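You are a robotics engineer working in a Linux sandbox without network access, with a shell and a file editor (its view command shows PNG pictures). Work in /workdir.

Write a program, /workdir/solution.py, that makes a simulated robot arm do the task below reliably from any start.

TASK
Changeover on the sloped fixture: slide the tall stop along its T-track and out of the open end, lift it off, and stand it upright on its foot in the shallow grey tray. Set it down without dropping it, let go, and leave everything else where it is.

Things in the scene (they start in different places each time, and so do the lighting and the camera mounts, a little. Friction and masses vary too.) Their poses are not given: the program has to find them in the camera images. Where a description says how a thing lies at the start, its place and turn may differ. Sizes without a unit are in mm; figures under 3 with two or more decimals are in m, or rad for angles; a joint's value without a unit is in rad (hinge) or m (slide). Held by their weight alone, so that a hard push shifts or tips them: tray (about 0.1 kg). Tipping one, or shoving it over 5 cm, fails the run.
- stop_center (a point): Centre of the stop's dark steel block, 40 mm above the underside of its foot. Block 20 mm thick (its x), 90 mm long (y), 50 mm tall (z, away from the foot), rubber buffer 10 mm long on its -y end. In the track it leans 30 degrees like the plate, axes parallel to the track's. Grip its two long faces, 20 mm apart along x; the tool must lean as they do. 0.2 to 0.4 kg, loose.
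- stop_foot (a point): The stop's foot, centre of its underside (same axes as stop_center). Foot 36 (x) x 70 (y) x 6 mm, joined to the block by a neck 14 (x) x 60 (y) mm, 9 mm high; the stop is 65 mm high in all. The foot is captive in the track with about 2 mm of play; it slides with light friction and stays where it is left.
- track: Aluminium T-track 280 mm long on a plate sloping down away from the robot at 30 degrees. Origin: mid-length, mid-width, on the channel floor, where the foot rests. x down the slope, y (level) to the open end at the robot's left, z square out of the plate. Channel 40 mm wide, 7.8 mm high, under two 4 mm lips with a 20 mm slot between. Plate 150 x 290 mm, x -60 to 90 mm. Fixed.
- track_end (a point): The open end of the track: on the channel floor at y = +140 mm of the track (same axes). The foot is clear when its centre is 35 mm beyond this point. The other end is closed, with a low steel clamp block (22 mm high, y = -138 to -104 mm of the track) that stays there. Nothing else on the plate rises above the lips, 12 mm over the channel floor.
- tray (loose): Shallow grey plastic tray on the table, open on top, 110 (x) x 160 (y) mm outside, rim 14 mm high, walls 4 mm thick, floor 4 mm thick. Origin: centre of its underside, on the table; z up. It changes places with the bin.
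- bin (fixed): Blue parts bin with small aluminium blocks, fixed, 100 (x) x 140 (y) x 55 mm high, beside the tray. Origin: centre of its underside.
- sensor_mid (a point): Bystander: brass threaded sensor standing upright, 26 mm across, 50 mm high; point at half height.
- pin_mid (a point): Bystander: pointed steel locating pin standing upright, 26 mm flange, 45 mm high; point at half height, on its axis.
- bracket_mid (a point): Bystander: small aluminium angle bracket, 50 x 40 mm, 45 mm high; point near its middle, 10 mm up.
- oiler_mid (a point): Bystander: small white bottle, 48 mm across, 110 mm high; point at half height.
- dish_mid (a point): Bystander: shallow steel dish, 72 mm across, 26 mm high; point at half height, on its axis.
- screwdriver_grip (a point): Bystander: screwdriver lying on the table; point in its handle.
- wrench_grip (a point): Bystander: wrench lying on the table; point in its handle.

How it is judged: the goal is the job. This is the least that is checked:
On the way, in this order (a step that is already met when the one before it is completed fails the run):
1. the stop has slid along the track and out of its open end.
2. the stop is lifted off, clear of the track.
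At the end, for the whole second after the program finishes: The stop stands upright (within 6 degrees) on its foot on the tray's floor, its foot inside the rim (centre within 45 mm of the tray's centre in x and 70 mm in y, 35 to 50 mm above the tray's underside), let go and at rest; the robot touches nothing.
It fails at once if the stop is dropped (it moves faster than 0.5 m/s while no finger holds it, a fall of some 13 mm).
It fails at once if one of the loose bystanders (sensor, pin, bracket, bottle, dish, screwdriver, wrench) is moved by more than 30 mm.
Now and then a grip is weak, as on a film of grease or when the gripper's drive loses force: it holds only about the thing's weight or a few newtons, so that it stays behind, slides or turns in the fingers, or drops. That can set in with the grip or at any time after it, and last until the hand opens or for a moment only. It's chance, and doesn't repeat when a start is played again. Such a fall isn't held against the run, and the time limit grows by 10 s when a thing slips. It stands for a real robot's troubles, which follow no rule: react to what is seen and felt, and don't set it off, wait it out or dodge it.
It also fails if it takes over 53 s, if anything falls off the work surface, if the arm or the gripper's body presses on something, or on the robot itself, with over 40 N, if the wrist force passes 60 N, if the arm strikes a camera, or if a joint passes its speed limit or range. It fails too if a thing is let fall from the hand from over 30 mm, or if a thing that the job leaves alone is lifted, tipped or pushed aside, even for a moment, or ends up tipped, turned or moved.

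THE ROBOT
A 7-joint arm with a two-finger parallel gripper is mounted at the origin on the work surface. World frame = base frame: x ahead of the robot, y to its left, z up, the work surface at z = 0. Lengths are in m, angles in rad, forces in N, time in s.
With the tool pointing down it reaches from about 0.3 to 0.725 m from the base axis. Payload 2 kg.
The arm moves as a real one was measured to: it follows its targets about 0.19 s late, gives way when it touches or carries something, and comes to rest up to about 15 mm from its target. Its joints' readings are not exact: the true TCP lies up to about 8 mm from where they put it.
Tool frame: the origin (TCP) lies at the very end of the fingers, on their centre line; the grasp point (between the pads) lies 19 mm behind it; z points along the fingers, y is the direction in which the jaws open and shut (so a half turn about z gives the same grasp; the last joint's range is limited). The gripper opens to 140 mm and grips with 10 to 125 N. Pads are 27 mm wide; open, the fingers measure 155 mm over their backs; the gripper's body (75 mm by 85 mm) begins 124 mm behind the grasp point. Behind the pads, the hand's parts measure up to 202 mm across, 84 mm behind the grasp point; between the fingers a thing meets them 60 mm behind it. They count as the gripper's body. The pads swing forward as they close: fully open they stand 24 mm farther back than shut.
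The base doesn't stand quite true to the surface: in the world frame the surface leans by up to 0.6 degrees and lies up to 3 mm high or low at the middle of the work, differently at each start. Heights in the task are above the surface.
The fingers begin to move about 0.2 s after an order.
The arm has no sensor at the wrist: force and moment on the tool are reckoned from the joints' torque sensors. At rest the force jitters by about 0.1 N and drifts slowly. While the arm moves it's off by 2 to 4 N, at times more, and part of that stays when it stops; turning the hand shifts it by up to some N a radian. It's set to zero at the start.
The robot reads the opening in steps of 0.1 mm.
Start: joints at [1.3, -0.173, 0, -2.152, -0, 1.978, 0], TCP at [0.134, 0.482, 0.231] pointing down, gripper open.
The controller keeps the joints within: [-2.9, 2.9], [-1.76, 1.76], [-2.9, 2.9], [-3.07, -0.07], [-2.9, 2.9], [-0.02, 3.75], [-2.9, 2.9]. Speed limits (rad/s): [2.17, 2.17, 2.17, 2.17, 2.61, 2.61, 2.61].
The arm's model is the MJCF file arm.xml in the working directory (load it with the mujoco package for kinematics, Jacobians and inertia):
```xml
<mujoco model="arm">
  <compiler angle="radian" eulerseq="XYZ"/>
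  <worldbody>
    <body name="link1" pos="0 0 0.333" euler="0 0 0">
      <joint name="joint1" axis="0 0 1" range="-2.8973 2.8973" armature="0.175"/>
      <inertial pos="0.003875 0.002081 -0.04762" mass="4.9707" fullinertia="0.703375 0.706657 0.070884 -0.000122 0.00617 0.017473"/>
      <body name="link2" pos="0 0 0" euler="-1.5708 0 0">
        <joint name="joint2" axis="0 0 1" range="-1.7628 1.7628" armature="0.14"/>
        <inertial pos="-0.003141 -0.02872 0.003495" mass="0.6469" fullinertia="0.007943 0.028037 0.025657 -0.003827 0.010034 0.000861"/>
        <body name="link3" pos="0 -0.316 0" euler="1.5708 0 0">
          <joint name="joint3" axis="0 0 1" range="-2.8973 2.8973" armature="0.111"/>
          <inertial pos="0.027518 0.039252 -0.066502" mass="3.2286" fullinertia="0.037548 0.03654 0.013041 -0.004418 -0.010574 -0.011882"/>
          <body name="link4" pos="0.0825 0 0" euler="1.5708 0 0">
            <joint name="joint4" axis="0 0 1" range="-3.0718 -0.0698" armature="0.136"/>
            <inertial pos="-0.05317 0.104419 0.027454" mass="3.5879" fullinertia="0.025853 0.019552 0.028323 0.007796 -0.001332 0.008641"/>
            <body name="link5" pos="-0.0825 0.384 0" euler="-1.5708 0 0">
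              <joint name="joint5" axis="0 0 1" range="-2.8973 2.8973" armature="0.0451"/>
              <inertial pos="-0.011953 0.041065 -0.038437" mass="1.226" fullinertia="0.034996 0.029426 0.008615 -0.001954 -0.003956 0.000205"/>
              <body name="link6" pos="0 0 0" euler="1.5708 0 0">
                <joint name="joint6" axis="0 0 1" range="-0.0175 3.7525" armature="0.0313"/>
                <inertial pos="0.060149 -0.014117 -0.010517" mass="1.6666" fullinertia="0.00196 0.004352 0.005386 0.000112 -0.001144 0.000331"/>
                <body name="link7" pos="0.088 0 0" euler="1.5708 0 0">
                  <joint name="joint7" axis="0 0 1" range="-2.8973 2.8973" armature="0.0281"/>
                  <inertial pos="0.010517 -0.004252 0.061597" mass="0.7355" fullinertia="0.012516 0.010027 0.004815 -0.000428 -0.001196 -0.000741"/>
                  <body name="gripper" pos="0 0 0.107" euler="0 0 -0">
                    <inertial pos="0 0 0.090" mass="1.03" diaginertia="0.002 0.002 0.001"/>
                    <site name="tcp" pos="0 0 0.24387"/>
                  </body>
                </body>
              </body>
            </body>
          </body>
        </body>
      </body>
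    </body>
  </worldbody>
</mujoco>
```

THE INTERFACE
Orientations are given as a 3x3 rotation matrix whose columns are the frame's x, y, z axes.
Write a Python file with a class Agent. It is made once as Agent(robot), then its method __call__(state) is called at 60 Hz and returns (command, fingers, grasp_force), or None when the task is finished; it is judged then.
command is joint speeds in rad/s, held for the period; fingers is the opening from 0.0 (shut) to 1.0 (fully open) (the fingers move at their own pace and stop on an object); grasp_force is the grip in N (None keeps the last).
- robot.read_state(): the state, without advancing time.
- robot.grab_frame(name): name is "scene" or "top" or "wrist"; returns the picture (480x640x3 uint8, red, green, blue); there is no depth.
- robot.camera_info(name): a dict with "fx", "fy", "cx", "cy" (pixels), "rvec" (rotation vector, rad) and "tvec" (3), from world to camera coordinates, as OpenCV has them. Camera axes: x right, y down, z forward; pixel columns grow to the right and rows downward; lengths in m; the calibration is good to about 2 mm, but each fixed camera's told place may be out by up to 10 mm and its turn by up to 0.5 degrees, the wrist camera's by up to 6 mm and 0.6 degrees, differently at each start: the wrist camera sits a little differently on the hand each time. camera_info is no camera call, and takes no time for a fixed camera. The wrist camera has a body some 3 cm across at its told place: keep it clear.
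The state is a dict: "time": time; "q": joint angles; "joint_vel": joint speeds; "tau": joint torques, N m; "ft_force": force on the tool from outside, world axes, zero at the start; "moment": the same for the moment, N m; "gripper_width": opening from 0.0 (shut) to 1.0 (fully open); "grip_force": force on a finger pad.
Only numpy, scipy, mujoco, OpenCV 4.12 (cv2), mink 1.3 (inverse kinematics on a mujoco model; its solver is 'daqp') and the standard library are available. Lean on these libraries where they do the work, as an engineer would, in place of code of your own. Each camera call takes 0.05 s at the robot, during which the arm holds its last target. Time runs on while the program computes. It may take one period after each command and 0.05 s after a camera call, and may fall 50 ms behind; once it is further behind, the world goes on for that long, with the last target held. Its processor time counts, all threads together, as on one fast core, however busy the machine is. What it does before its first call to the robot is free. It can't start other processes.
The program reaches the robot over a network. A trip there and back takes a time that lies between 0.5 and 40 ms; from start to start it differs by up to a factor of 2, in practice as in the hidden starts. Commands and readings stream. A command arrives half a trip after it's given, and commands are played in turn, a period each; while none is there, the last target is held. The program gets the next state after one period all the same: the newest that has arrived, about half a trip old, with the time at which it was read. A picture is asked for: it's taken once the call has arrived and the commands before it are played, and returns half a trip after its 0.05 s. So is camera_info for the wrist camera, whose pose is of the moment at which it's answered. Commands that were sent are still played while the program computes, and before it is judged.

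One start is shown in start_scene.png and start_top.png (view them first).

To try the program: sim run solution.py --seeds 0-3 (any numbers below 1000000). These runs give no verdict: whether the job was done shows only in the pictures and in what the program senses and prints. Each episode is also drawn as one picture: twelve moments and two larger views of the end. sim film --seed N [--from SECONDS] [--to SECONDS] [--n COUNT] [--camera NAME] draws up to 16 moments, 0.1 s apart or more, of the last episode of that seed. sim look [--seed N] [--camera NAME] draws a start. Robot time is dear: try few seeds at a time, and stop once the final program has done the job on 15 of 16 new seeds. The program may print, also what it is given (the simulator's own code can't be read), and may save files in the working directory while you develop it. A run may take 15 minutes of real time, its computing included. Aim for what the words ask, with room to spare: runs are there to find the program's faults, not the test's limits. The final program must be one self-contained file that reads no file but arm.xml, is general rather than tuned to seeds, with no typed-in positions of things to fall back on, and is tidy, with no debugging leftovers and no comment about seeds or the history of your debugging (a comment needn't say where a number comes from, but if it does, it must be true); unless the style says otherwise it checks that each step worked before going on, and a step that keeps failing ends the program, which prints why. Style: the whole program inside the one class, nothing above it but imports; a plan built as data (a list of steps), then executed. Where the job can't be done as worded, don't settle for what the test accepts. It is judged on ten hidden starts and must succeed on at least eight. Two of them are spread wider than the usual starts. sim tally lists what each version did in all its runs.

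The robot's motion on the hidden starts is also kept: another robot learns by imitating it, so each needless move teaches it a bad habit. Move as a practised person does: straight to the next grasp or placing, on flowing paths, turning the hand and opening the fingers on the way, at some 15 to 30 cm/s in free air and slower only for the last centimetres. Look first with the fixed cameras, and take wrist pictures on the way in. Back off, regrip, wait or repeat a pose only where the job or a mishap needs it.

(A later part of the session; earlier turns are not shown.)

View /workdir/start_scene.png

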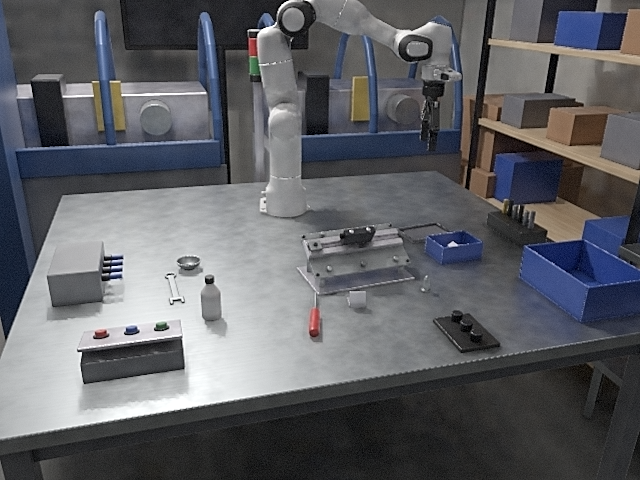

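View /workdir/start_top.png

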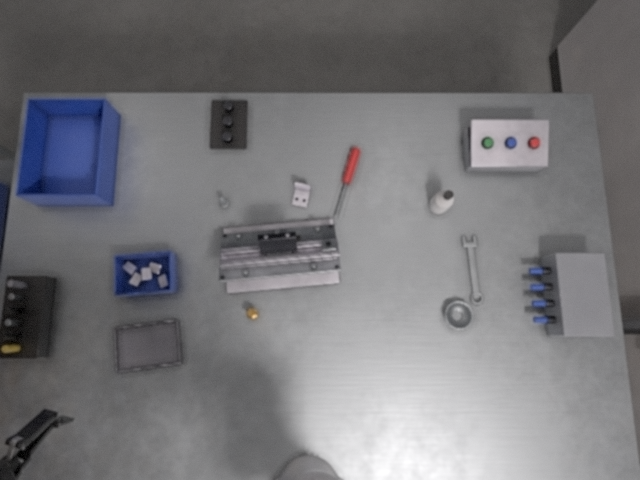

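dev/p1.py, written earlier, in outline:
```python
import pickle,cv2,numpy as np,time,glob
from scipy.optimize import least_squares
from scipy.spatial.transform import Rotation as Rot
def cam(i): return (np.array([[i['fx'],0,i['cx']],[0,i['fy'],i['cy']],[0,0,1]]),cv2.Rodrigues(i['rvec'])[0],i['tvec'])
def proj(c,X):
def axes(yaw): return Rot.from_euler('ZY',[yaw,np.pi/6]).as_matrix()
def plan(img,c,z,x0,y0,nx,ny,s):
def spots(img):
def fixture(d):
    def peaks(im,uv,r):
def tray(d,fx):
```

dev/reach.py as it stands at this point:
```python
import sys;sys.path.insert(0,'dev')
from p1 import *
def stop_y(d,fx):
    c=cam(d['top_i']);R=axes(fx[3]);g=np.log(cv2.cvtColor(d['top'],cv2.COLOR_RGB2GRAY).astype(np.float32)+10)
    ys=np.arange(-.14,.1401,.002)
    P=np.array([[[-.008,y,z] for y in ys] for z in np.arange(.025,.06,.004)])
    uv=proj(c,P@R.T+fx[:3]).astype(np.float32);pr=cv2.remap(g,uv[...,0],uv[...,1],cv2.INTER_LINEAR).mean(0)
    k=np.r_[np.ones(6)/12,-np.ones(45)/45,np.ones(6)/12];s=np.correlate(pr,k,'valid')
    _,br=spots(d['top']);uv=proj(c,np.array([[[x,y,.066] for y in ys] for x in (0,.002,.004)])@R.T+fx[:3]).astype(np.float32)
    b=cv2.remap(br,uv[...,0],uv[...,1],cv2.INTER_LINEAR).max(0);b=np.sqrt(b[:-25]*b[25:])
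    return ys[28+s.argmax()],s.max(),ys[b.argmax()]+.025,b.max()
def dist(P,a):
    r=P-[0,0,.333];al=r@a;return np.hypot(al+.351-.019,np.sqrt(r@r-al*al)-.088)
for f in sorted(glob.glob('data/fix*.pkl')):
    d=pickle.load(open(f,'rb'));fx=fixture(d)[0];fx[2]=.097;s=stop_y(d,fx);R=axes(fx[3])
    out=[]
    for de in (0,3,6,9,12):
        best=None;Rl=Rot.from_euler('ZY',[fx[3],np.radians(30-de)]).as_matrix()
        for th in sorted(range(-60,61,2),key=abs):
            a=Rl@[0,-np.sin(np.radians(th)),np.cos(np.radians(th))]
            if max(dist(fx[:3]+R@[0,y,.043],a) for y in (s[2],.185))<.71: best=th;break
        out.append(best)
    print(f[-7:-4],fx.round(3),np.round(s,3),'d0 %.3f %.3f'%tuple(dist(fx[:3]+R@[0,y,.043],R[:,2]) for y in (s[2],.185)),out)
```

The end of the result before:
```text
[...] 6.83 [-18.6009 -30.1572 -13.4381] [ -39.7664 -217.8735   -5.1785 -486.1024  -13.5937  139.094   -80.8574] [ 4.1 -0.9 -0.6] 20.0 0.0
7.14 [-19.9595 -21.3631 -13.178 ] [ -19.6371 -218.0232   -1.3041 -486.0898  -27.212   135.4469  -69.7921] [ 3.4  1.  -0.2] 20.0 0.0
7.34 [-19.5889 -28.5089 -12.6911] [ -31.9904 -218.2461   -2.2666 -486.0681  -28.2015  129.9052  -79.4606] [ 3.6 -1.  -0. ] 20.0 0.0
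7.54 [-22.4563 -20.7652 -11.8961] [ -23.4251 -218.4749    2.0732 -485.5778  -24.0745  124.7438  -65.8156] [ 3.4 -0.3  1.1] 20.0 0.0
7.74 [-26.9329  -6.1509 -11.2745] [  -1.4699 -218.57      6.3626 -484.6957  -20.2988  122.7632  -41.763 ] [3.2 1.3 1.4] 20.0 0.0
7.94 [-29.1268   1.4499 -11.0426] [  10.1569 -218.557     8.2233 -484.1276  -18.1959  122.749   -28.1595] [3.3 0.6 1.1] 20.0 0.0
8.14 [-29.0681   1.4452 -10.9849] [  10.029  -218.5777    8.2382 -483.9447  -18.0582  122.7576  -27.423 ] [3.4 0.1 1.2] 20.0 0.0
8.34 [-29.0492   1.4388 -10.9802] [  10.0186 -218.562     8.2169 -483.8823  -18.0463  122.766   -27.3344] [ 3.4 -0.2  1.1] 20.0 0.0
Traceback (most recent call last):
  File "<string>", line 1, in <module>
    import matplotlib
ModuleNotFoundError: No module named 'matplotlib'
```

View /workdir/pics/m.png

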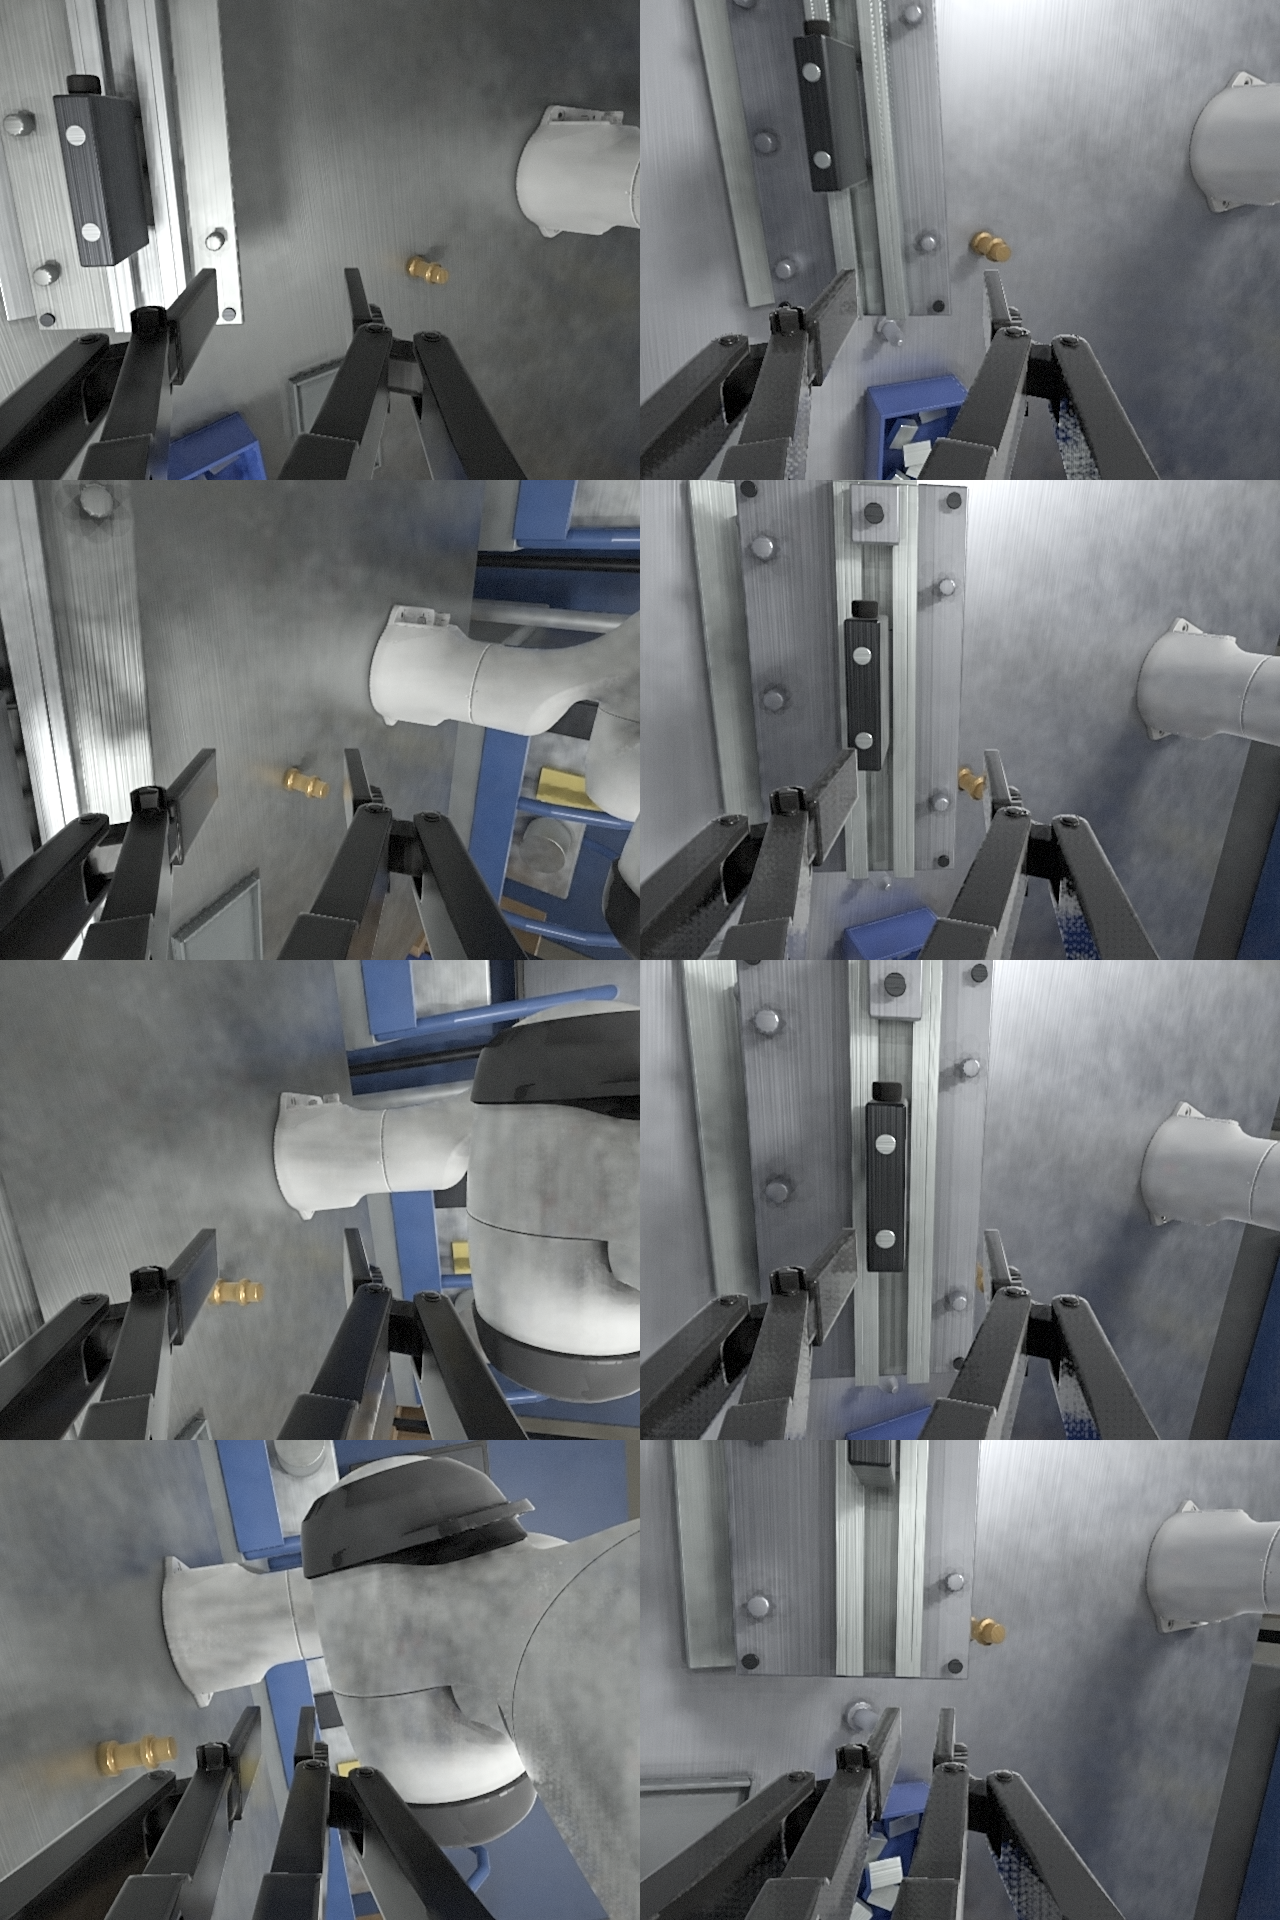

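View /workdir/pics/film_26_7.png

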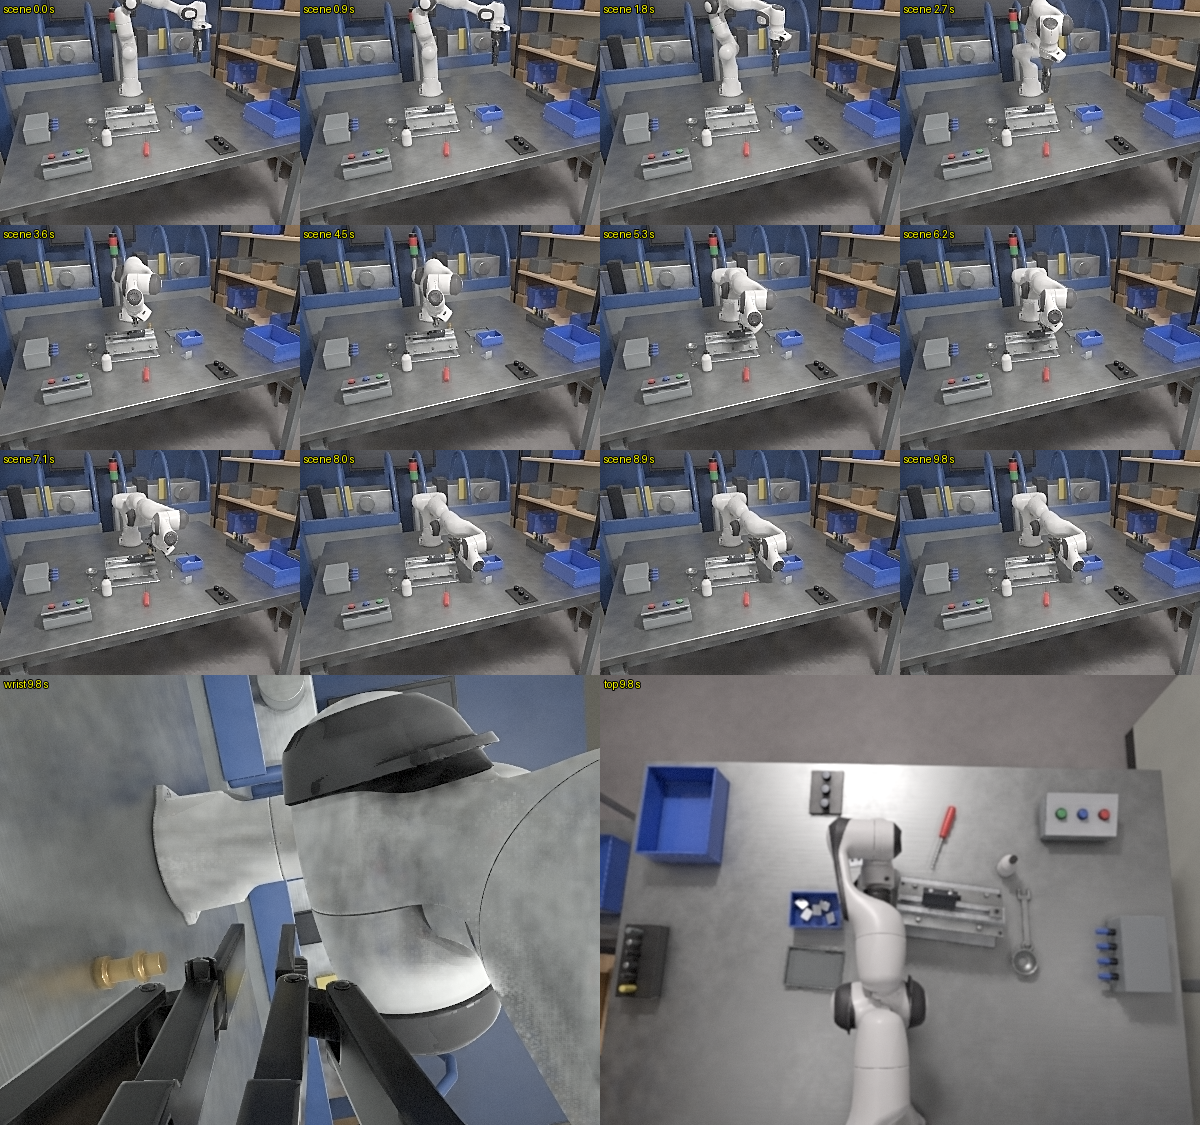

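```bash
cd /workdir; cat > dev/ik.py <<'E'
import sys;sys.path.insert(0,'dev')
from p1 import *
import mujoco,mink
m=mujoco.MjModel.from_xml_path('arm.xml');m.jnt_range[3,1]=-.62
c=mink.Configuration(m);ft=mink.FrameTask('tcp','site',1.,.3);pt=mink.PostureTask(m,np.array([0,0,3,2,3,0,0])*1e-3);pt.set_target(np.array([0,0,0,-2.15,0,2,0]))
lim=[mink.ConfigurationLimit(m)]
B=np.array([[0,1,0],[1,0,0],[0,0,-1.]])
def ik(p,q):
    R=Rot.from_euler('ZYX',p[3:]).as_matrix()@B
    ft.set_target(mink.SE3.from_rotation_and_translation(mink.SO3.from_matrix(R),p[:3]+.019*R[:,2]));c.update(q)
    for i in range(60):
        v=mink.solve_ik(c,[ft,pt],1,'daqp',1e-5,limits=lim);c.integrate_inplace(v,min(1,.4/abs(v).max()))
        if abs(v).max()<2e-3:break
    return c.q.copy(),i,ft.compute_error(c)
def dist(p):
    a=Rot.from_euler('ZYX',p[3:]).as_matrix()[:,2];r=p[:3]-[0,0,.333];al=r@a;return np.hypot(al+.351-.019,np.sqrt(r@r-al*al)-.088)
for fx,ys,th,de in (([.607,-.018,.097,-.162],.016,26,0),([.656,-.011,.097,-.166],.04,35,6),([.616,-.01,.097,.058],.04,35,4),([.549,-.149,.097,-.1],.03,0,0)):
    q=np.array([0,.8,0,-1.2,0,1.5,-1.5])
    for y in np.linspace(ys,.19,6):
        p=np.r_[fx[:3]+axes(fx[3])@[0,y,.044],fx[3],np.radians([30-de,th])]
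        t=time.process_time();q,i,e=ik(p,q);print(q.round(2),i,(e*1e3).round(1),'%.4f'%dist(p),'%.1fms'%((time.process_time()-t)*1e3))
    print()
# lag fit
d=pickle.load(open('data/probe_0.525.pkl','rb'));L=d['log'][:150]
t=np.array([l[0]['time'] for l in L]);q=np.array([l[0]['q'] for l in L]);qd=np.array([l[0]['joint_vel'] for l in L]);qc=np.array([l[1] for l in L])
for j in range(7):
    A=np.c_[qd[:,j],np.tanh(qd[:,j]/.02),np.gradient(qd[:,j],t)];x,r,*_=np.linalg.lstsq(A[:58],(qc-q)[:58,j]);print(j,x,np.sqrt(r/58))
print(np.diff(t)[:70])
E
python dev/ik.py
```

```text
[-0.35  0.96  0.22 -0.87  0.28  1.32 -1.46] 7 [ 0.   0.1 -0.   0.3 -0.   0. ] 0.7044 3.3ms
[-0.31  0.94  0.23 -0.91  0.29  1.35 -1.42] 2 [ 0.   0.  -0.   0.2 -0.   0. ] 0.7018 0.5ms
[-0.27  0.94  0.24 -0.92  0.31  1.38 -1.38] 2 [ 0.   0.  -0.   0.2 -0.   0. ] 0.7008 0.4ms
[-0.23  0.95  0.25 -0.91  0.32  1.4  -1.34] 2 [ 0.   0.  -0.   0.2 -0.1  0. ] 0.7014 0.7ms
[-0.19  0.97  0.26 -0.88  0.32  1.42 -1.29] 2 [ 0.   0.1 -0.   0.2 -0.1  0. ] 0.7035 0.7ms
[-0.14  1.    0.27 -0.83  0.33  1.42 -1.25] 2 [ 0.   0.1 -0.   0.3 -0.1  0. ] 0.7072 0.8ms

[-0.39  1.01  0.3  -0.85  0.36  1.45 -1.47] 8 [ 0.   0.1 -0.   0.3 -0.   0. ] 0.7059 1.7ms
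[-0.35  0.99  0.31 -0.88  0.37  1.48 -1.44] 2 [ 0.   0.1 -0.   0.2 -0.   0. ] 0.7035 0.7ms
[-0.32  0.99  0.32 -0.9   0.38  1.52 -1.41] 2 [ 0.   0.1 -0.   0.2 -0.   0. ] 0.7023 0.6ms
[-0.28  0.99  0.32 -0.9   0.38  1.54 -1.38] 2 [ 0.   0.1 -0.   0.2 -0.   0. ] 0.7023 0.6ms
[-0.25  1.    0.33 -0.88  0.39  1.56 -1.35] 2 [ 0.   0.1 -0.   0.2 -0.1  0. ] 0.7035 0.6ms
[-0.2   1.03  0.34 -0.85  0.39  1.58 -1.31] 2 [ 0.   0.1 -0.   0.3 -0.1  0. ] 0.7058 0.8ms

[-0.33  1.02  0.26 -0.8   0.31  1.28 -1.61] 7 [ 0.   0.1 -0.1  0.3  0.   0. ] 0.7092 1.6ms
[-0.31  0.96  0.26 -0.91  0.33  1.35 -1.59] 2 [ 0.   0.  -0.   0.2  0.   0. ] 0.7012 1.0ms
[-0.28  0.92  0.27 -0.99  0.35  1.4  -1.57] 2 [ 0.   0.  -0.   0.2  0.   0. ] 0.6943 1.1ms
[-0.25  0.89  0.27 -1.05  0.37  1.45 -1.55] 2 [ 0.   0.  -0.   0.1  0.   0. ] 0.6885 1.1ms
[-0.22  0.87  0.28 -1.09  0.38  1.49 -1.52] 2 [ 0.   0.  -0.   0.1  0.   0. ] 0.6839 1.2ms
[-0.18  0.86  0.29 -1.12  0.4   1.53 -1.5 ] 2 [ 0.   0.  -0.   0.1  0.   0. ] 0.6804 1.1ms

[-0.17  0.8  -0.02 -1.06 -0.03  1.33 -1.66] 4 [-0.   0.  -0.   0.2  0.   0. ] 0.6886 1.7ms
[-0.14  0.79 -0.01 -1.08 -0.02  1.34 -1.61] 2 [-0.   0.  -0.   0.1  0.  -0. ] 0.6867 0.7ms
[-0.1   0.78  0.   -1.08 -0.    1.34 -1.57] 2 [ 0.   0.  -0.   0.1 -0.  -0. ] 0.6861 0.4ms
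[-0.06  0.79  0.01 -1.08  0.02  1.34 -1.53] 2 [ 0.   0.  -0.   0.1 -0.  -0. ] 0.6867 0.4ms
[-0.03  0.8   0.02 -1.06  0.03  1.33 -1.48] 2 [ 0.   0.  -0.   0.2 -0.  -0. ] 0.6887 0.5ms
[ 0.01  0.82  0.03 -1.03  0.05  1.32 -1.44] 2 [ 0.   0.  -0.   0.2 -0.  -0. ] 0.6918 0.4ms

0 [ 0.3102 -0.0146  0.0627] [0.0057]
1 [0.1496 0.0348 0.0381] [0.0128]
2 [0.1967 0.0125 0.0054] [0.0022]
3 [0.1209 0.0353 0.0279] [0.0114]
4 [0.1882 0.026  0.0354] [0.0137]
5 [0.2596 0.004  0.0309] [0.0089]
6 [ 0.2607 -0.026   0.056 ] [0.0112]
[0.1917 0.0166 0.0167 0.0167 0.0166 0.0167 0.0167 0.0166 0.0167 0.0167 0.0166 0.0167 0.0167 0.0166 0.0167 0.0167 0.0166 0.0167 0.0167 0.0166 0.0167 0.0167 0.0166 0.0167 0.0167 0.0166 0.0167 0.0167
 0.0166 0.0167 0.0167 0.0166 0.0167 0.0167 0.0166 0.0167 0.0167 0.0166 0.0167 0.0167 0.0166 0.0167 0.0167 0.0166 0.0167 0.0167 0.0166 0.0167 0.0167 0.0166 0.0167 0.0167 0.0166 0.0167 0.0167 0.0166
 0.0167 0.0167 0.0166 0.0167 0.1333 0.0167 0.0167 0.0166 0.0167 0.0167 0.0166 0.0167 0.0167 0.0166]
```

```bash
cd /workdir; cat > solution.py <<'E'
import cv2
import mink
import mujoco
import numpy as np
from scipy.interpolate import BSpline, CubicSpline
from scipy.optimize import least_squares
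from scipy.spatial.transform import Rotation


class Agent:
    """Slides the stop out of its T-track and stands it in the tray.

    A hand pose is (x, y, z, yaw, lean, swing): the grasp point, then Z-Y-X Euler angles of a frame
    whose x is the jaw axis and whose z points up the tool. Swing turns the tool about the jaw axis,
    so the pads stay flat on the stop's faces. A camera is (K, R, t), world to image.
    """

    DT = 1 / 60
    # Arm and hand.
    TOOL_AXES = np.array([[0., 1, 0], [1, 0, 0], [0, 0, -1]])
    TIP = 0.019
    SHOULDER = np.array([0, 0, 0.333])
    HAND_LENGTH, WRIST_OFFSET = 0.332, 0.088
    EASY_REACH, FULL_REACH = 0.703, 0.709
    LAG = 0.2
    STROKE = 0.14
    OPENING = 0.062
    # Fixture and stop, in the track's axes.
    SLOPE = np.radians(30)
    TRACK_HEIGHT = 0.097
    DARK_SCREWS = np.array([[-50, 135, 0], [-50, -135, 0], [80, 135, 0], [80, -135, 0], [0, -121, 24]]) / 1000
    BRIGHT_BOLTS = np.array([[71, 100, 5], [71, -100, 5], [-46, 80, 6], [-46, -80, 6]]) / 1000
    STOP_SCREWS = np.array([[0, -25, 26], [0, 25, 26]]) / 1000
    CENTRE_HEIGHT = 0.040
    GRIP_ABOVE_CENTRE = 0.004
    CLEAR = 0.183
    TRAY_FLOOR = 0.004

    class Setback(Exception):
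        """A step's check failed; `resume` names the step to go on from."""

        def __init__(self, why, resume):
            super().__init__(why)
            self.resume = resume

    def __init__(self, robot):
        self.robot = robot
        self.model = mujoco.MjModel.from_xml_path("arm.xml")
        self.model.jnt_range[:] += [0.08, -0.08]
        self.model.jnt_range[3, 1] = -0.62
        self.data = mujoco.MjData(self.model)
        self.config = mink.Configuration(self.model)
        self.hand_task = mink.FrameTask("tcp", "site", position_cost=1.0, orientation_cost=0.3)
        self.posture_task = mink.PostureTask(self.model, cost=np.array([0, 0, 3, 2, 3, 0, 0]) / 1000)
        self.posture_task.set_target(np.array([0, 0, 0, -2.15, 0, 0, 0]))
        self.limits = [mink.ConfigurationLimit(self.model)]

        self.state = robot.read_state()
        self.reference = np.array(self.state["q"])
        self.expected = self.reference.copy()
        self.target = self.reference.copy()
        self.trim = np.zeros(7)
        self.speed = 0.0
        self.guide = None
        self.opening, self.grip = self.STROKE, 20.0
        self.force = np.zeros(3)

        self.plan = [
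            ("survey", self.survey),
            ("approach", self.approach),
            ("grasp", self.grasp),
            ("slide", self.slide),
            ("carry", self.carry),
            ("set down", self.set_down),
            ("let go", self.let_go),
        ]
        self.motion = self.execute()

    def __call__(self, state):
        elapsed = state["time"] - self.state["time"]
        self.state = state
        self.expected += (self.reference - self.expected) * (1 - np.exp(-elapsed / self.LAG))
        self.force += 0.3 * (state["ft_force"] - self.force)
        if next(self.motion, "finished") == "finished":
            return None
        return self.servo(), self.opening / self.STROKE, self.grip

    def execute(self):
        """Runs the plan, one yield per period."""
        names = [name for name, _ in self.plan]
        failures = dict.fromkeys(names, 0)
        index = 0
        while index < len(self.plan):
            name, step = self.plan[index]
            print(f"{self.state['time']:.2f} {name}")
            try:
                yield from step()
                index += 1
            except self.Setback as setback:
                failures[name] += 1
                print(f"{self.state['time']:.1f} s, {name}: {setback}")
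                if setback.resume is None or failures[name] > 3:
                    print(f"Giving up: '{name}' did not work.")
                    return
                index = names.index(setback.resume)
        print("The stop stands in the tray.")

    # ---------------------------------------------------------------- steps

    def survey(self):
        """Finds fixture, stop and tray from above."""
        info = self.robot.camera_info("wrist")
        K, R, t = self.camera(info)
        point, axes = self.hand(self.state["q"])
        self.mount = K, R @ axes, R @ point + t
        image, camera = self.robot.grab_frame("top"), self.camera(self.robot.camera_info("top"))
        self.origin, self.yaw = self.find_fixture(image, camera)
        self.track = self.turn([self.yaw, self.SLOPE, 0])
        self.along = self.find_stop_on_track(image, camera)
        self.tray, self.tray_yaw = self.find_tray(image, camera)
        self.surveyed = self.origin.copy()
        print(self.origin, self.yaw, self.along, self.tray, self.tray_yaw)
        yield

    def approach(self):
        """One sweep to the stop, corrected by two wrist pictures on the way in."""
        self.opening, self.guide = self.OPENING, None
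        self.choose_grip()
        start = self.pose(self.reference)
        progress = 0.0
        for distance in (0.15, 0.07, 0.0):
            goal = self.grip_pose(self.along)
            above = goal + np.r_[self.track @ [0, 0, 0.06], 0, 0, 0]
            high = goal + np.r_[self.track @ [-0.02, 0.03, 0.14], 0, 0, 0]
            midway = (start + high) / 2
            route = self.route([start, midway, high, above, goal], progress)
            progress = yield from self.follow(route, 0.28, until=distance, slow_end=0.025)
            if distance:
                centre = self.sight_stop(self.stop_centre(self.along), self.track, 0.045)
                if centre is None:
                    print("not seen")
                    continue
                print("shift", self.track.T @ (centre - self.stop_centre(self.along)))
                self.origin = self.origin + centre - self.stop_centre(self.along)
                self.choose_grip()

    def grasp(self):
        yield from self.wait(0.1)
        self.opening = 0.0
        self.grip = 20.0 if self.SLOPE - self.lean > np.radians(4) else 40.0
        self.guide = self.track[:, 1]
        self.rest_force = self.force.copy()
        yield from self.wait(1.5, lambda: self.state["grip_force"] > 0.5 * self.grip or self.width() < 0.012)
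        yield from self.wait(0.1)
        print("width", self.width(), self.state["grip_force"], np.degrees([self.lean, self.swing]))
        if not self.holding():
            raise self.Setback("the fingers did not close on the stop", None)
        self.held = self.in_hand()
        print("held", self.held)

    def slide(self):
        start = self.pose(self.reference)
        goal = start + np.r_[self.track[:, 1] * (self.CLEAR + 0.008 - self.along), 0, 0, 0]
        route = self.route([start, goal])
        progress = yield from self.follow(route, 0.14, until=0.06)
        print("held", self.in_hand())
        yield from self.follow(self.route([start, goal], progress), 0.14)
        yield from self.wait(0.6, lambda: (self.hand()[0] - goal[:3]) @ self.track[:, 1] > -0.008)

    def carry(self):
        self.guide, self.grip = None, 60.0
        start = self.pose(self.reference)
        shift = self.origin - self.surveyed
        floor = self.origin[2] - self.TRACK_HEIGHT + self.TRAY_FLOOR
        goal = np.r_[self.tray + shift[:2], floor + self.CENTRE_HEIGHT + self.GRIP_ABOVE_CENTRE + 0.012,
                     self.tray_yaw, 0, self.swing]
        lifted = start + np.r_[self.track @ [-0.01, 0.005, 0.07], 0, -0.1, 0]
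        apex = np.r_[start[:3] + self.track @ [-0.01, 0.03, 0.095], (start[3:] + goal[3:]) / 2]
        over = np.r_[goal[:2], start[2] + 0.04, goal[3:]]
        above = goal + [0, 0, 0.04, 0, 0, 0]
        points = [start, lifted, apex, over, above, goal]
        progress = yield from self.follow(self.route(points), 0.25, until=0.07)
        print("held", self.in_hand())
        yield from self.follow(self.route(points, progress), 0.25, end_speed=0.03)
        if not self.holding():
            raise self.Setback("lost", None)

    def set_down(self):
        start = self.pose(self.reference)
        hanging = self.force[2]
        yield from self.follow(self.route([start, start - [0, 0, 0.04, 0, 0, 0]]), 0.03,
                               done=lambda: self.force[2] > hanging + 6)
        print("touch", self.hand()[0][2] - start[2], hanging, self.force)
        self.reference, self.speed = self.expected.copy(), 0.0
        self.guide = np.zeros(3)

    def let_go(self):
        self.opening = self.OPENING
        yield from self.wait(1.5, lambda: self.width() > 0.035)
        self.guide = None
        start = self.pose(self.reference)
        centre = start[:3] - [0, 0, self.GRIP_ABOVE_CENTRE]
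        yield from self.follow(self.route([start, start + [0, 0, 0.09, 0, 0, 0]]), 0.2)
        print("end", self.sight_stop(centre, self.turn([self.tray_yaw, 0, 0]), 0.03), centre)

    # ---------------------------------------------------------------- geometry

    @staticmethod
    def turn(angles):
        return Rotation.from_euler("ZYX", angles).as_matrix()

    def hand(self, q=None):
        """Grasp point and hand axes at joints q (by default the measured ones)."""
        self.data.qpos[:] = self.state["q"] if q is None else q
        mujoco.mj_kinematics(self.model, self.data)
        axes = self.data.site_xmat[0].reshape(3, 3) @ self.TOOL_AXES
        return self.data.site_xpos[0] + self.TIP * axes[:, 2], axes

    def pose(self, q=None):
        point, axes = self.hand(q)
        return np.r_[point, Rotation.from_matrix(axes).as_euler("ZYX")]

    def width(self):
        return self.state["gripper_width"] * self.STROKE

    def holding(self):
        return 0.014 < self.width() < 0.032

    def stop_centre(self, along):
        return self.origin + self.track @ [0, along, self.CENTRE_HEIGHT]

    def grip_pose(self, along):
        point = self.stop_centre(along) + self.GRIP_ABOVE_CENTRE * self.track[:, 2]
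        return np.r_[point, self.yaw, self.lean, self.swing]

    def stretch(self, point, angles):
        """Least distance from shoulder to wrist with the hand at `point`, for each row of angles."""
        arm = point - self.SHOULDER
        axial = self.turn(angles)[..., 2] @ arm
        return np.hypot(axial + self.HAND_LENGTH, np.sqrt(arm @ arm - axial ** 2) - self.WRIST_OFFSET)

    def choose_grip(self):
        """Square to the plate if the whole slide is in reach; else swung, and last of all leaning less."""
        short, swing = (grid.ravel() for grid in np.meshgrid(np.arange(0, 20, 0.5), np.arange(-35, 36, 1.0)))
        angles = np.c_[np.full(short.size, self.yaw), self.SLOPE - np.radians(short), np.radians(swing)]
        stretch = np.maximum(*(self.stretch(self.stop_centre(y) + self.GRIP_ABOVE_CENTRE * self.track[:, 2], angles)
                               for y in (self.along, self.CLEAR + 0.008)))
        cost = ((swing / 15) ** 2 + (short / 2) ** 2
                + (np.maximum(stretch - self.EASY_REACH, 0) / 0.003) ** 2 + 1e5 * np.maximum(stretch - self.FULL_REACH, 0))
        self.lean, self.swing = angles[cost.argmin(), 1:]

    # ---------------------------------------------------------------- motion

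    def solve(self, pose, seed):
        """Joints for a hand pose; the lean gives way where the pose is out of reach."""
        angles = pose[3:] - np.outer(np.linspace(0, 0.7, 71), [0, 1, 0])
        stretch = np.minimum.accumulate(self.stretch(pose[:3], angles))
        lean = np.interp(-self.FULL_REACH, -stretch, angles[:, 1])
        axes = self.turn([pose[3], lean, pose[5]])
        self.hand_task.set_target(mink.SE3.from_rotation_and_translation(
            mink.SO3.from_matrix(axes @ self.TOOL_AXES), pose[:3] - self.TIP * axes[:, 2]))
        self.config.update(seed)
        for _ in range(30):
            step = mink.solve_ik(self.config, [self.hand_task, self.posture_task], 1.0, "daqp",
                                 damping=1e-5, limits=self.limits)
            size = np.abs(step).max()
            self.config.integrate_inplace(step, 0.4 / max(size, 0.4))
            if size < 5e-3:
                break
        return self.config.q.copy()

    def route(self, points, progress=0.0):
        """Joint path along the B-spline of these poses, from `progress` on, joined to the reference."""
        degree = min(3, len(points) - 1)
        knots = np.r_[[0] * degree, np.linspace(0, 1, len(points) - degree + 1), [1] * degree]
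        u = np.linspace(progress, 1, max(4, int(3 * len(points) * (1 - progress))))
        joints = [self.reference]
        for pose in BSpline(knots, np.array(points), degree)(u):
            joints.append(self.solve(pose, joints[-1]))
        share = np.linspace(0, 1, 150)
        fine = progress + (1 - progress) * share
        fade = np.clip(1 - share / 0.7, 0, 1)
        path = CubicSpline(u, joints[1:])(fine) + np.outer(fade ** 2 * (3 - 2 * fade), joints[0] - joints[1])
        return fine, path

    def follow(self, route, cruise, until=0.0, slow_end=0.0, end_speed=0.0, done=None):
        """Runs along a route until `until` metres are left or `done()`; returns the progress made."""
        progress, path = route
        travel = np.linalg.norm(np.diff([self.hand(q)[0] for q in path], axis=0), axis=1)
        steps = np.maximum(travel, 0.2 * np.abs(np.diff(path, axis=0)).max(axis=1)) + 1e-9
        length = np.r_[0, np.cumsum(steps)]
        left = travel.sum() - np.r_[0, np.cumsum(travel)]
        last = np.interp(-until, -left, length) if until else length[-1]
        at, accel = 0.0, 0.6
        while at < last and not (done and done()):
            rest = length[-1] - at
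            limit = min(cruise, np.sqrt(max(end_speed, 0.01) ** 2 + 2 * accel * rest))
            if slow_end:
                limit = min(limit, np.sqrt(0.07 ** 2 + accel * max(rest - slow_end, 0)))
            self.speed = min(self.speed + accel * self.DT, limit)
            at = min(at + self.speed * self.DT, length[-1])
            self.reference = np.array([np.interp(at, length, joint) for joint in path.T])
            yield
        return np.interp(at, length, progress)

    def wait(self, seconds, done=None):
        self.speed = 0.0
        end = self.state["time"] + seconds
        while self.state["time"] < end and not (done and done()):
            yield

    def servo(self):
        """Joint speeds that follow the reference, with an integral trim against friction and sag."""
        error = self.expected - self.state["q"]
        if self.guide is not None:
            self.hand()
            mujoco.mj_comPos(self.model, self.data)
            jacobian = np.zeros((6, 7))
            mujoco.mj_jacSite(self.model, self.data, jacobian[:3], jacobian[3:], 0)
            jacobian[3:] *= 0.3
            twist = jacobian @ error
            twist[:3] = self.guide * (self.guide @ twist[:3])
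            error = jacobian.T @ np.linalg.solve(jacobian @ jacobian.T + 1e-3 * np.eye(6), twist)
        self.trim = np.clip(self.trim + 2.5 * self.DT * error, -0.08, 0.08)
        command = np.clip((self.reference + self.trim - self.target) / self.DT, -1.8, 1.8)
        self.target += command * self.DT
        return command

    # ---------------------------------------------------------------- vision

    @staticmethod
    def camera(info):
        K = np.array([[info["fx"], 0, info["cx"]], [0, info["fy"], info["cy"]], [0, 0, 1]])
        return K, cv2.Rodrigues(np.array(info["rvec"]))[0], np.array(info["tvec"])

    @staticmethod
    def project(camera, points):
        K, R, t = camera
        pixels = (points @ R.T + t) @ K.T
        return pixels[..., :2] / pixels[..., 2:]

    @staticmethod
    def rectify(image, camera, corner, down, right, shape):
        """Resamples the image on the plane of the points corner + row * down + column * right."""
        K, R, t = camera
        homography = K @ np.c_[R @ right, R @ down, R @ corner + t]
        return cv2.warpPerspective(image, homography, shape[::-1], flags=cv2.INTER_LINEAR | cv2.WARP_INVERSE_MAP,
                                   borderMode=cv2.BORDER_REPLICATE)

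    @staticmethod
    def shade(image):
        return np.log(cv2.cvtColor(image, cv2.COLOR_RGB2GRAY).astype(np.float32) + 10)

    def spots(self, image):
        """Strength of small dark and small bright round spots."""
        shade = cv2.GaussianBlur(self.shade(image), (0, 0), 1.3)
        xx, yy, xy = (cv2.Sobel(shade, -1, *order) / 4 for order in ((2, 0), (0, 2), (1, 1)))
        mean, spread = (xx + yy) / 2, np.hypot((xx - yy) / 2, xy)
        return np.maximum(mean - spread, 0), np.maximum(-mean - spread, 0)

    def find_fixture(self, image, camera):
        """Origin and yaw of the track, from the pattern of screws on its plate."""
        cell, margin, shape = 0.0025, 68, (300, 420)
        corner = np.array([0.15, -0.55, self.TRACK_HEIGHT])
        dark, bright = self.spots(image)
        marks = []
        for points, strength in ((self.DARK_SCREWS, dark), (self.BRIGHT_BOLTS, bright)):
            strength = cv2.GaussianBlur(np.sqrt(np.minimum(strength / 0.03, 1)), (0, 0), 0.7)
            for point in points @ self.turn([0, self.SLOPE, 0]).T:
                marks.append((point, self.rectify(strength, camera, corner + [0, 0, point[2]],
                                                  [cell, 0, 0], [0, cell, 0], shape)))
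        found = []
        for yaw in np.radians(np.arange(-35, 36)):
            axes, votes = self.turn([yaw, 0, 0]), 0
            for point, plan in marks:
                i, j = np.round((axes @ point)[:2] / cell).astype(int) + margin
                votes = votes + plan[i:i + shape[0] - 2 * margin, j:j + shape[1] - 2 * margin]
            _, score, _, (j, i) = cv2.minMaxLoc(votes)
            found.append((score, corner[0] + (i + margin) * cell, corner[1] + (j + margin) * cell, yaw))
        score, *guess = max(found)
        if score < 3.8:
            raise self.Setback("the fixture is not in the picture", "survey")

        def screws(p):
            return self.project(camera, self.DARK_SCREWS @ self.turn([p[2], self.SLOPE, 0]).T
                                + [p[0], p[1], self.TRACK_HEIGHT])

        seen, offsets = [], np.arange(-2, 3)
        for pixel in screws(guess):
            patch = cv2.getRectSubPix(dark, (5, 5), tuple(pixel)) ** 2 + 1e-12
            seen.append(pixel + np.array([patch.sum(0), patch.sum(1)]) @ offsets / patch.sum())
        x, y, yaw = least_squares(lambda p: (screws(p) - seen).ravel(), guess, loss="soft_l1", f_scale=0.5).x
        return np.array([x, y, self.TRACK_HEIGHT]), yaw

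    def find_stop_on_track(self, image, camera):
        """How far along the track the stop's dark upper face is."""
        cell = 0.002
        face = self.rectify(self.shade(image), camera, self.origin + self.track @ [-0.008, -0.14, 0.025],
                            2 * cell * self.track[:, 2], cell * self.track[:, 1], (9, 161))
        contrast = np.correlate(face.mean(axis=0), np.r_[[1 / 12] * 6, [-1 / 45] * 45, [1 / 12] * 6], "valid")
        if contrast.max() < 0.1:
            raise self.Setback("the stop is not on the track", "survey")
        return -0.14 + (contrast.argmax() + 28) * cell + 0.001

    def find_tray(self, image, camera):
        """Centre and yaw of the tray: a thin rim of the right size round a plain floor."""
        cell, shape = 0.0025, (300, 320)
        corner = np.array([0.12, -0.1, 0.011])
        plan = self.rectify(image, camera, corner, [cell, 0, 0], [0, cell, 0], shape)
        shade = cv2.GaussianBlur(self.shade(plan), (0, 0), 0.7)
        blue = (plan[..., 0] < 0.7 * plan[..., 2] - 5).astype(np.float32)
        found = []
        for degrees in range(-30, 31, 3):
            warp = cv2.getRotationMatrix2D((shape[1] / 2, shape[0] / 2), -degrees, 1)
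            turned = cv2.warpAffine(shade, warp, shape[::-1], borderMode=cv2.BORDER_REPLICATE)
            across, down = (np.sqrt(np.minimum(abs(2 * turned - np.roll(turned, 2, a) - np.roll(turned, -2, a)), 0.3))
                            for a in (0, 1))
            long, short = cv2.blur(across, (55, 1)), cv2.blur(down, (1, 35))
            sides = np.array([np.roll(long, 21, 0), np.roll(long, -21, 0), np.roll(short, 31, 1), np.roll(short, -31, 1)])
            clutter = np.maximum(across, down) + cv2.warpAffine(blue, warp, shape[::-1])
            _, score, _, pixel = cv2.minMaxLoc((sides.mean(0) + sides.min(0)) / 2 - cv2.blur(clutter, (49, 29)))
            j, i = cv2.invertAffineTransform(warp) @ [*pixel, 1]
            found.append((score, corner[0] + i * cell, corner[1] + j * cell, np.radians(degrees)))
        score, x, y, yaw = max(found)
        return np.array([x, y]), yaw

    def wrist_picture(self):
        """A wrist picture, its camera, and the joints at which it was taken."""
        image = self.robot.grab_frame("wrist")
        state = self.robot.read_state()
        q = state["q"]
        point, axes = self.hand(q)
        K, R, t = self.mount
        return image, (K, R @ axes.T, t - R @ axes.T @ point), q

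    def sight_stop(self, centre, axes, span):
        image, camera, self.seen_at = self.wrist_picture()
        return self.locate_stop(image, camera, centre, axes, span)

    def locate_stop(self, image, camera, centre, axes, span):
        """The stop's centre, from the two bright screws on its top, sought within `span` of `centre`."""
        shade, cell = self.shade(image), 0.001
        reach = int(span / cell)
        shape = (2 * reach + 81, 2 * reach + 17)
        template = np.zeros((81, 17), np.float32)
        for row in (15, 65):
            cv2.circle(template, (8, row), 5, 1.0, -1)
        template = cv2.GaussianBlur(template, (0, 0), 1.0)
        top = centre + axes @ self.STOP_SCREWS.mean(axis=0)
        sight = top + camera[1].T @ camera[2]
        found = []
        for scale in np.arange(0.86, 1.15, 0.035):
            corner = top + (scale - 1) * sight - axes @ [(reach + 8) * cell, (reach + 40) * cell, 0]
            plan = self.rectify(shade, camera, corner, cell * axes[:, 1], cell * axes[:, 0], shape)
            _, score, _, (j, i) = cv2.minMaxLoc(cv2.matchTemplate(plan, template, cv2.TM_CCOEFF_NORMED))
            found.append((score, corner + axes @ [(j + 8) * cell, (i + 40) * cell, 0]))
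        score, top = max(found, key=lambda match: match[0])
        print("score %.2f" % score)
        if score < 0.6:
            return None
        seen, fine = [], 0.00025
        for side in self.STOP_SCREWS[:, 1]:
            corner = top + axes @ [-32 * fine, side - 36 * fine, 0]
            patch = self.rectify(shade, camera, corner, fine * axes[:, 1], fine * axes[:, 0], (73, 65))
            disc = (patch > (patch[28:45, 24:41].mean() + np.percentile(patch, 25)) / 2).astype(np.uint8)
            disc = cv2.morphologyEx(disc, cv2.MORPH_OPEN, np.ones((9, 9), np.uint8))
            count, _, stats, centroids = cv2.connectedComponentsWithStats(disc)
            if count < 2:
                return None
            j, i = centroids[1 + stats[1:, cv2.CC_STAT_AREA].argmax()]
            seen.append(self.project(camera, corner + axes @ [j * fine, i * fine, 0]))
        return least_squares(lambda p: (self.project(camera, p + self.STOP_SCREWS @ axes.T) - seen).ravel(), top).x

    def in_hand(self):
        image, camera, q = self.wrist_picture()
        point, axes = self.hand(q)
        stop_axes = axes @ self.turn([0, 0, -self.swing])
        centre = self.locate_stop(image, camera, point - self.GRIP_ABOVE_CENTRE * stop_axes[:, 2], stop_axes, 0.04)
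        return None if centre is None else stop_axes.T @ (centre - point)
E
cat > dev/rec.py <<'E'
import sys,pickle,numpy as np,hashlib
sys.path.insert(0,'/workdir')
np.set_printoptions(precision=4,suppress=True,linewidth=200)
import solution
class Proxy:
    def __init__(s,r): s.r=r;s.pics=[];s.a=None
    def read_state(s): return s.r.read_state()
    def camera_info(s,n): return s.r.camera_info(n)
    def grab_frame(s,n):
        a=s.r.read_state();im=s.r.grab_frame(n);b=s.r.read_state()
        s.pics.append(dict(name=n,im=im,a=a,b=b,info=None if n=='wrist' else s.r.camera_info(n)));return im
class Agent(solution.Agent):
    def __init__(s,r):
        s.px=Proxy(r);s.log=[];super().__init__(s.px)
    def __call__(s,st):
        try: o=super().__call__(st)
        except Exception:
            import traceback;print(traceback.format_exc());o=None
        s.log.append(dict(st=st,ref=s.reference.copy(),exp=s.expected.copy(),tgt=s.target.copy(),op=s.opening,grip=s.grip))
        if o is None:
            k='%.3f_%.3f'%tuple(s.surveyed[:2]);print('log',k)
            keep={n:v for n,v in vars(s).items() if isinstance(v,(np.ndarray,float,tuple))}
            for n in ('top','scene','wrist'): s.px.grab_frame(n)
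            pickle.dump(dict(log=s.log,pics=s.px.pics,v=keep),open('/workdir/data/run_%s.pkl'%k,'wb'))
        return o
E
cat > dev/off.py <<'E'
# offline dry run: first-order arm, no contact; checks the joint paths only
import sys,pickle,glob,time,io,contextlib,numpy as np
sys.path.insert(0,'.');np.set_printoptions(precision=3,suppress=True,linewidth=200)
import solution
class R:
    def __init__(s,d): s.d=d;s.st=dict(d['st'])
    def read_state(s): return s.st
    def camera_info(s,n): return s.d[n+'_i']
    def grab_frame(s,n): return s.d[n]
class A(solution.Agent):
    def locate_stop(s,im,cam,c,*a,**k): return c
for f in sorted(glob.glob('data/fix*.pkl')):
    r=R(pickle.load(open(f,'rb')));a=A(r);T=r.st['q'].copy();V=[];Q=[];ct=[];w=1;H=[]
    with contextlib.redirect_stdout(io.StringIO()):
      while 1:
        t=time.process_time();o=a(r.st);ct.append(time.process_time()-t)
        if o is None:break
        T+=o[0]/60;V.append(o[0]);st=dict(r.st);st['q']=st['q']+(T-st['q'])*.08;st['time']+=1/60;Q.append(st['q'])
        w=np.clip(o[1],max(w-.025,1/7),w+.025);st['gripper_width']=w;st['grip_force']=o[2]*(w<.143);r.st=st
        p=a.track.T@(a.hand(st['q'])[0]-a.origin)
        if w<.15:H.append(p)
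    V=np.array(V);Q=np.array(Q);H=np.array(H)
    print(f[-7:-4],'T%.1f'%r.st['time'],np.degrees([a.lean,a.swing]).round(),'v',abs(V).max(0).round(1),'acc %.0f'%(abs(np.diff(V,axis=0)).max()*60),'q4 %.2f'%Q[:,3].max(),'lift %.3f'%(H[np.hypot(H[:,0],H[:,1]-.19)<.08,2].max()-.044),np.sort(ct)[::-1][:4],a.tray)
E
python dev/off.py
```

```text
000 T9.9 [30.  0.] v [0.8 0.7 0.1 0.8 0.2 0.5 0.8] acc 33 q4 -1.52 lift 0.077 [0.173 0.044 0.019 0.014] [0.609 0.35 ]
001 T10.5 [30. -2.] v [0.7 1.1 0.1 1.4 0.2 0.9 0.9] acc 81 q4 -0.82 lift 0.063 [0.142 0.028 0.017 0.016] [0.358 0.325]
002 T9.9 [29. 26.] v [0.8 1.1 0.8 1.4 0.5 1.  0.9] acc 50 q4 -0.82 lift 0.066 [0.157 0.031 0.02  0.016] [0.587 0.245]
003 T9.4 [30.  0.] v [0.8 0.7 0.1 0.8 0.2 0.8 0.9] acc 35 q4 -1.61 lift 0.091 [0.148 0.024 0.017 0.015] [0.61 0.28]
004 T10.9 [22. 35.] v [0.8 1.  0.9 1.4 1.  0.6 1.1] acc 69 q4 -0.81 lift 0.055 [0.162 0.031 0.021 0.016] [0.385 0.282]
005 T10.7 [22. 10.] v [0.7 1.  0.2 1.4 0.1 0.8 0.8] acc 60 q4 -0.82 lift 0.063 [0.141 0.027 0.017 0.014] [0.532 0.392]
006 T9.9 [29. 19.] v [0.8 1.  0.3 1.4 0.3 0.9 0.9] acc 38 q4 -0.82 lift 0.064 [0.174 0.029 0.021 0.017] [0.53  0.417]
007 T10.3 [30.  0.] v [0.7 1.1 0.1 1.4 0.2 0.9 0.8] acc 56 q4 -0.85 lift 0.062 [0.173 0.031 0.02  0.016] [0.386 0.218]
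008 T9.4 [30.  0.] v [0.7 0.9 0.1 1.2 0.2 1.2 0.9] acc 33 q4 -1.12 lift 0.081 [0.14  0.021 0.015 0.014] [0.626 0.329]
009 T9.8 [25. -1.] v [0.7 1.  0.1 1.4 0.2 0.9 0.9] acc 51 q4 -0.82 lift 0.067 [0.169 0.028 0.016 0.014] [0.533 0.384]
010 T11.7 [28. 25.] v [1.6 1.  1.6 1.4 0.7 0.8 0.9] acc 99 q4 -0.82 lift 0.059 [0.182 0.034 0.026 0.021] [0.371 0.427]
011 T10.4 [30.  0.] v [0.8 1.1 0.1 1.4 0.2 0.9 0.8] acc 56 q4 -0.85 lift 0.060 [0.17  0.03  0.022 0.017] [0.383 0.218]
012 T9.3 [30.  0.] v [0.8 0.8 0.3 1.  0.4 1.1 0.9] acc 40 q4 -1.46 lift 0.058 [0.194 0.028 0.019 0.019] [0.436 0.407]
013 T9.4 [30.  0.] v [0.7 1.1 0.1 1.3 0.2 1.1 0.8] acc 43 q4 -1.14 lift 0.062 [0.173 0.027 0.02  0.018] [0.484 0.261]
014 T10.9 [30.  0.] v [0.8 0.9 0.1 1.2 0.2 0.8 0.9] acc 48 q4 -1.11 lift 0.065 [0.189 0.03  0.017 0.015] [0.316 0.387]
015 T11.1 [30.  0.] v [0.7 1.  0.1 1.4 0.2 0.8 0.8] acc 40 q4 -0.88 lift 0.060 [0.159 0.031 0.019 0.017] [0.403 0.439]
016 T10.2 [30.  0.] v [0.7 1.1 0.1 1.3 0.2 1.  0.8] acc 45 q4 -1.14 lift 0.061 [0.157 0.03  0.016 0.014] [0.45 0.29]
017 T9.9 [30.  0.] v [0.7 1.1 0.1 1.3 0.2 1.  0.9] acc 46 q4 -1.12 lift 0.062 [0.181 0.031 0.02  0.016] [0.436 0.287]
018 T10.0 [30.  0.] v [0.8 0.9 0.1 1.2 0.2 1.  0.8] acc 45 q4 -1.40 lift 0.058 [0.148 0.024 0.015 0.014] [0.416 0.333]
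019 T10.0 [30.  0.] v [0.7 1.1 0.1 1.3 0.2 0.9 0.8] acc 50 q4 -1.20 lift 0.056 [0.168 0.029 0.019 0.016] [0.316 0.367]
020 T10.7 [30.  0.] v [0.8 1.  0.1 1.4 0.2 0.9 0.9] acc 40 q4 -0.89 lift 0.070 [0.183 0.03  0.02  0.019] [0.522 0.289]
021 T9.7 [23. 35.] v [0.8 1.  0.4 1.4 0.5 0.8 0.9] acc 45 q4 -0.81 lift 0.062 [0.195 0.028 0.019 0.012] [0.637 0.257]
022 T9.8 [24. 11.] v [0.7 1.  0.6 1.4 0.2 0.9 0.9] acc 61 q4 -0.82 lift 0.064 [0.181 0.035 0.019 0.018] [0.439 0.329]
023 T9.5 [30.  0.] v [0.7 1.1 0.2 1.2 0.2 0.9 0.8] acc 49 q4 -1.07 lift 0.058 [0.189 0.024 0.015 0.013] [0.345 0.353]
```

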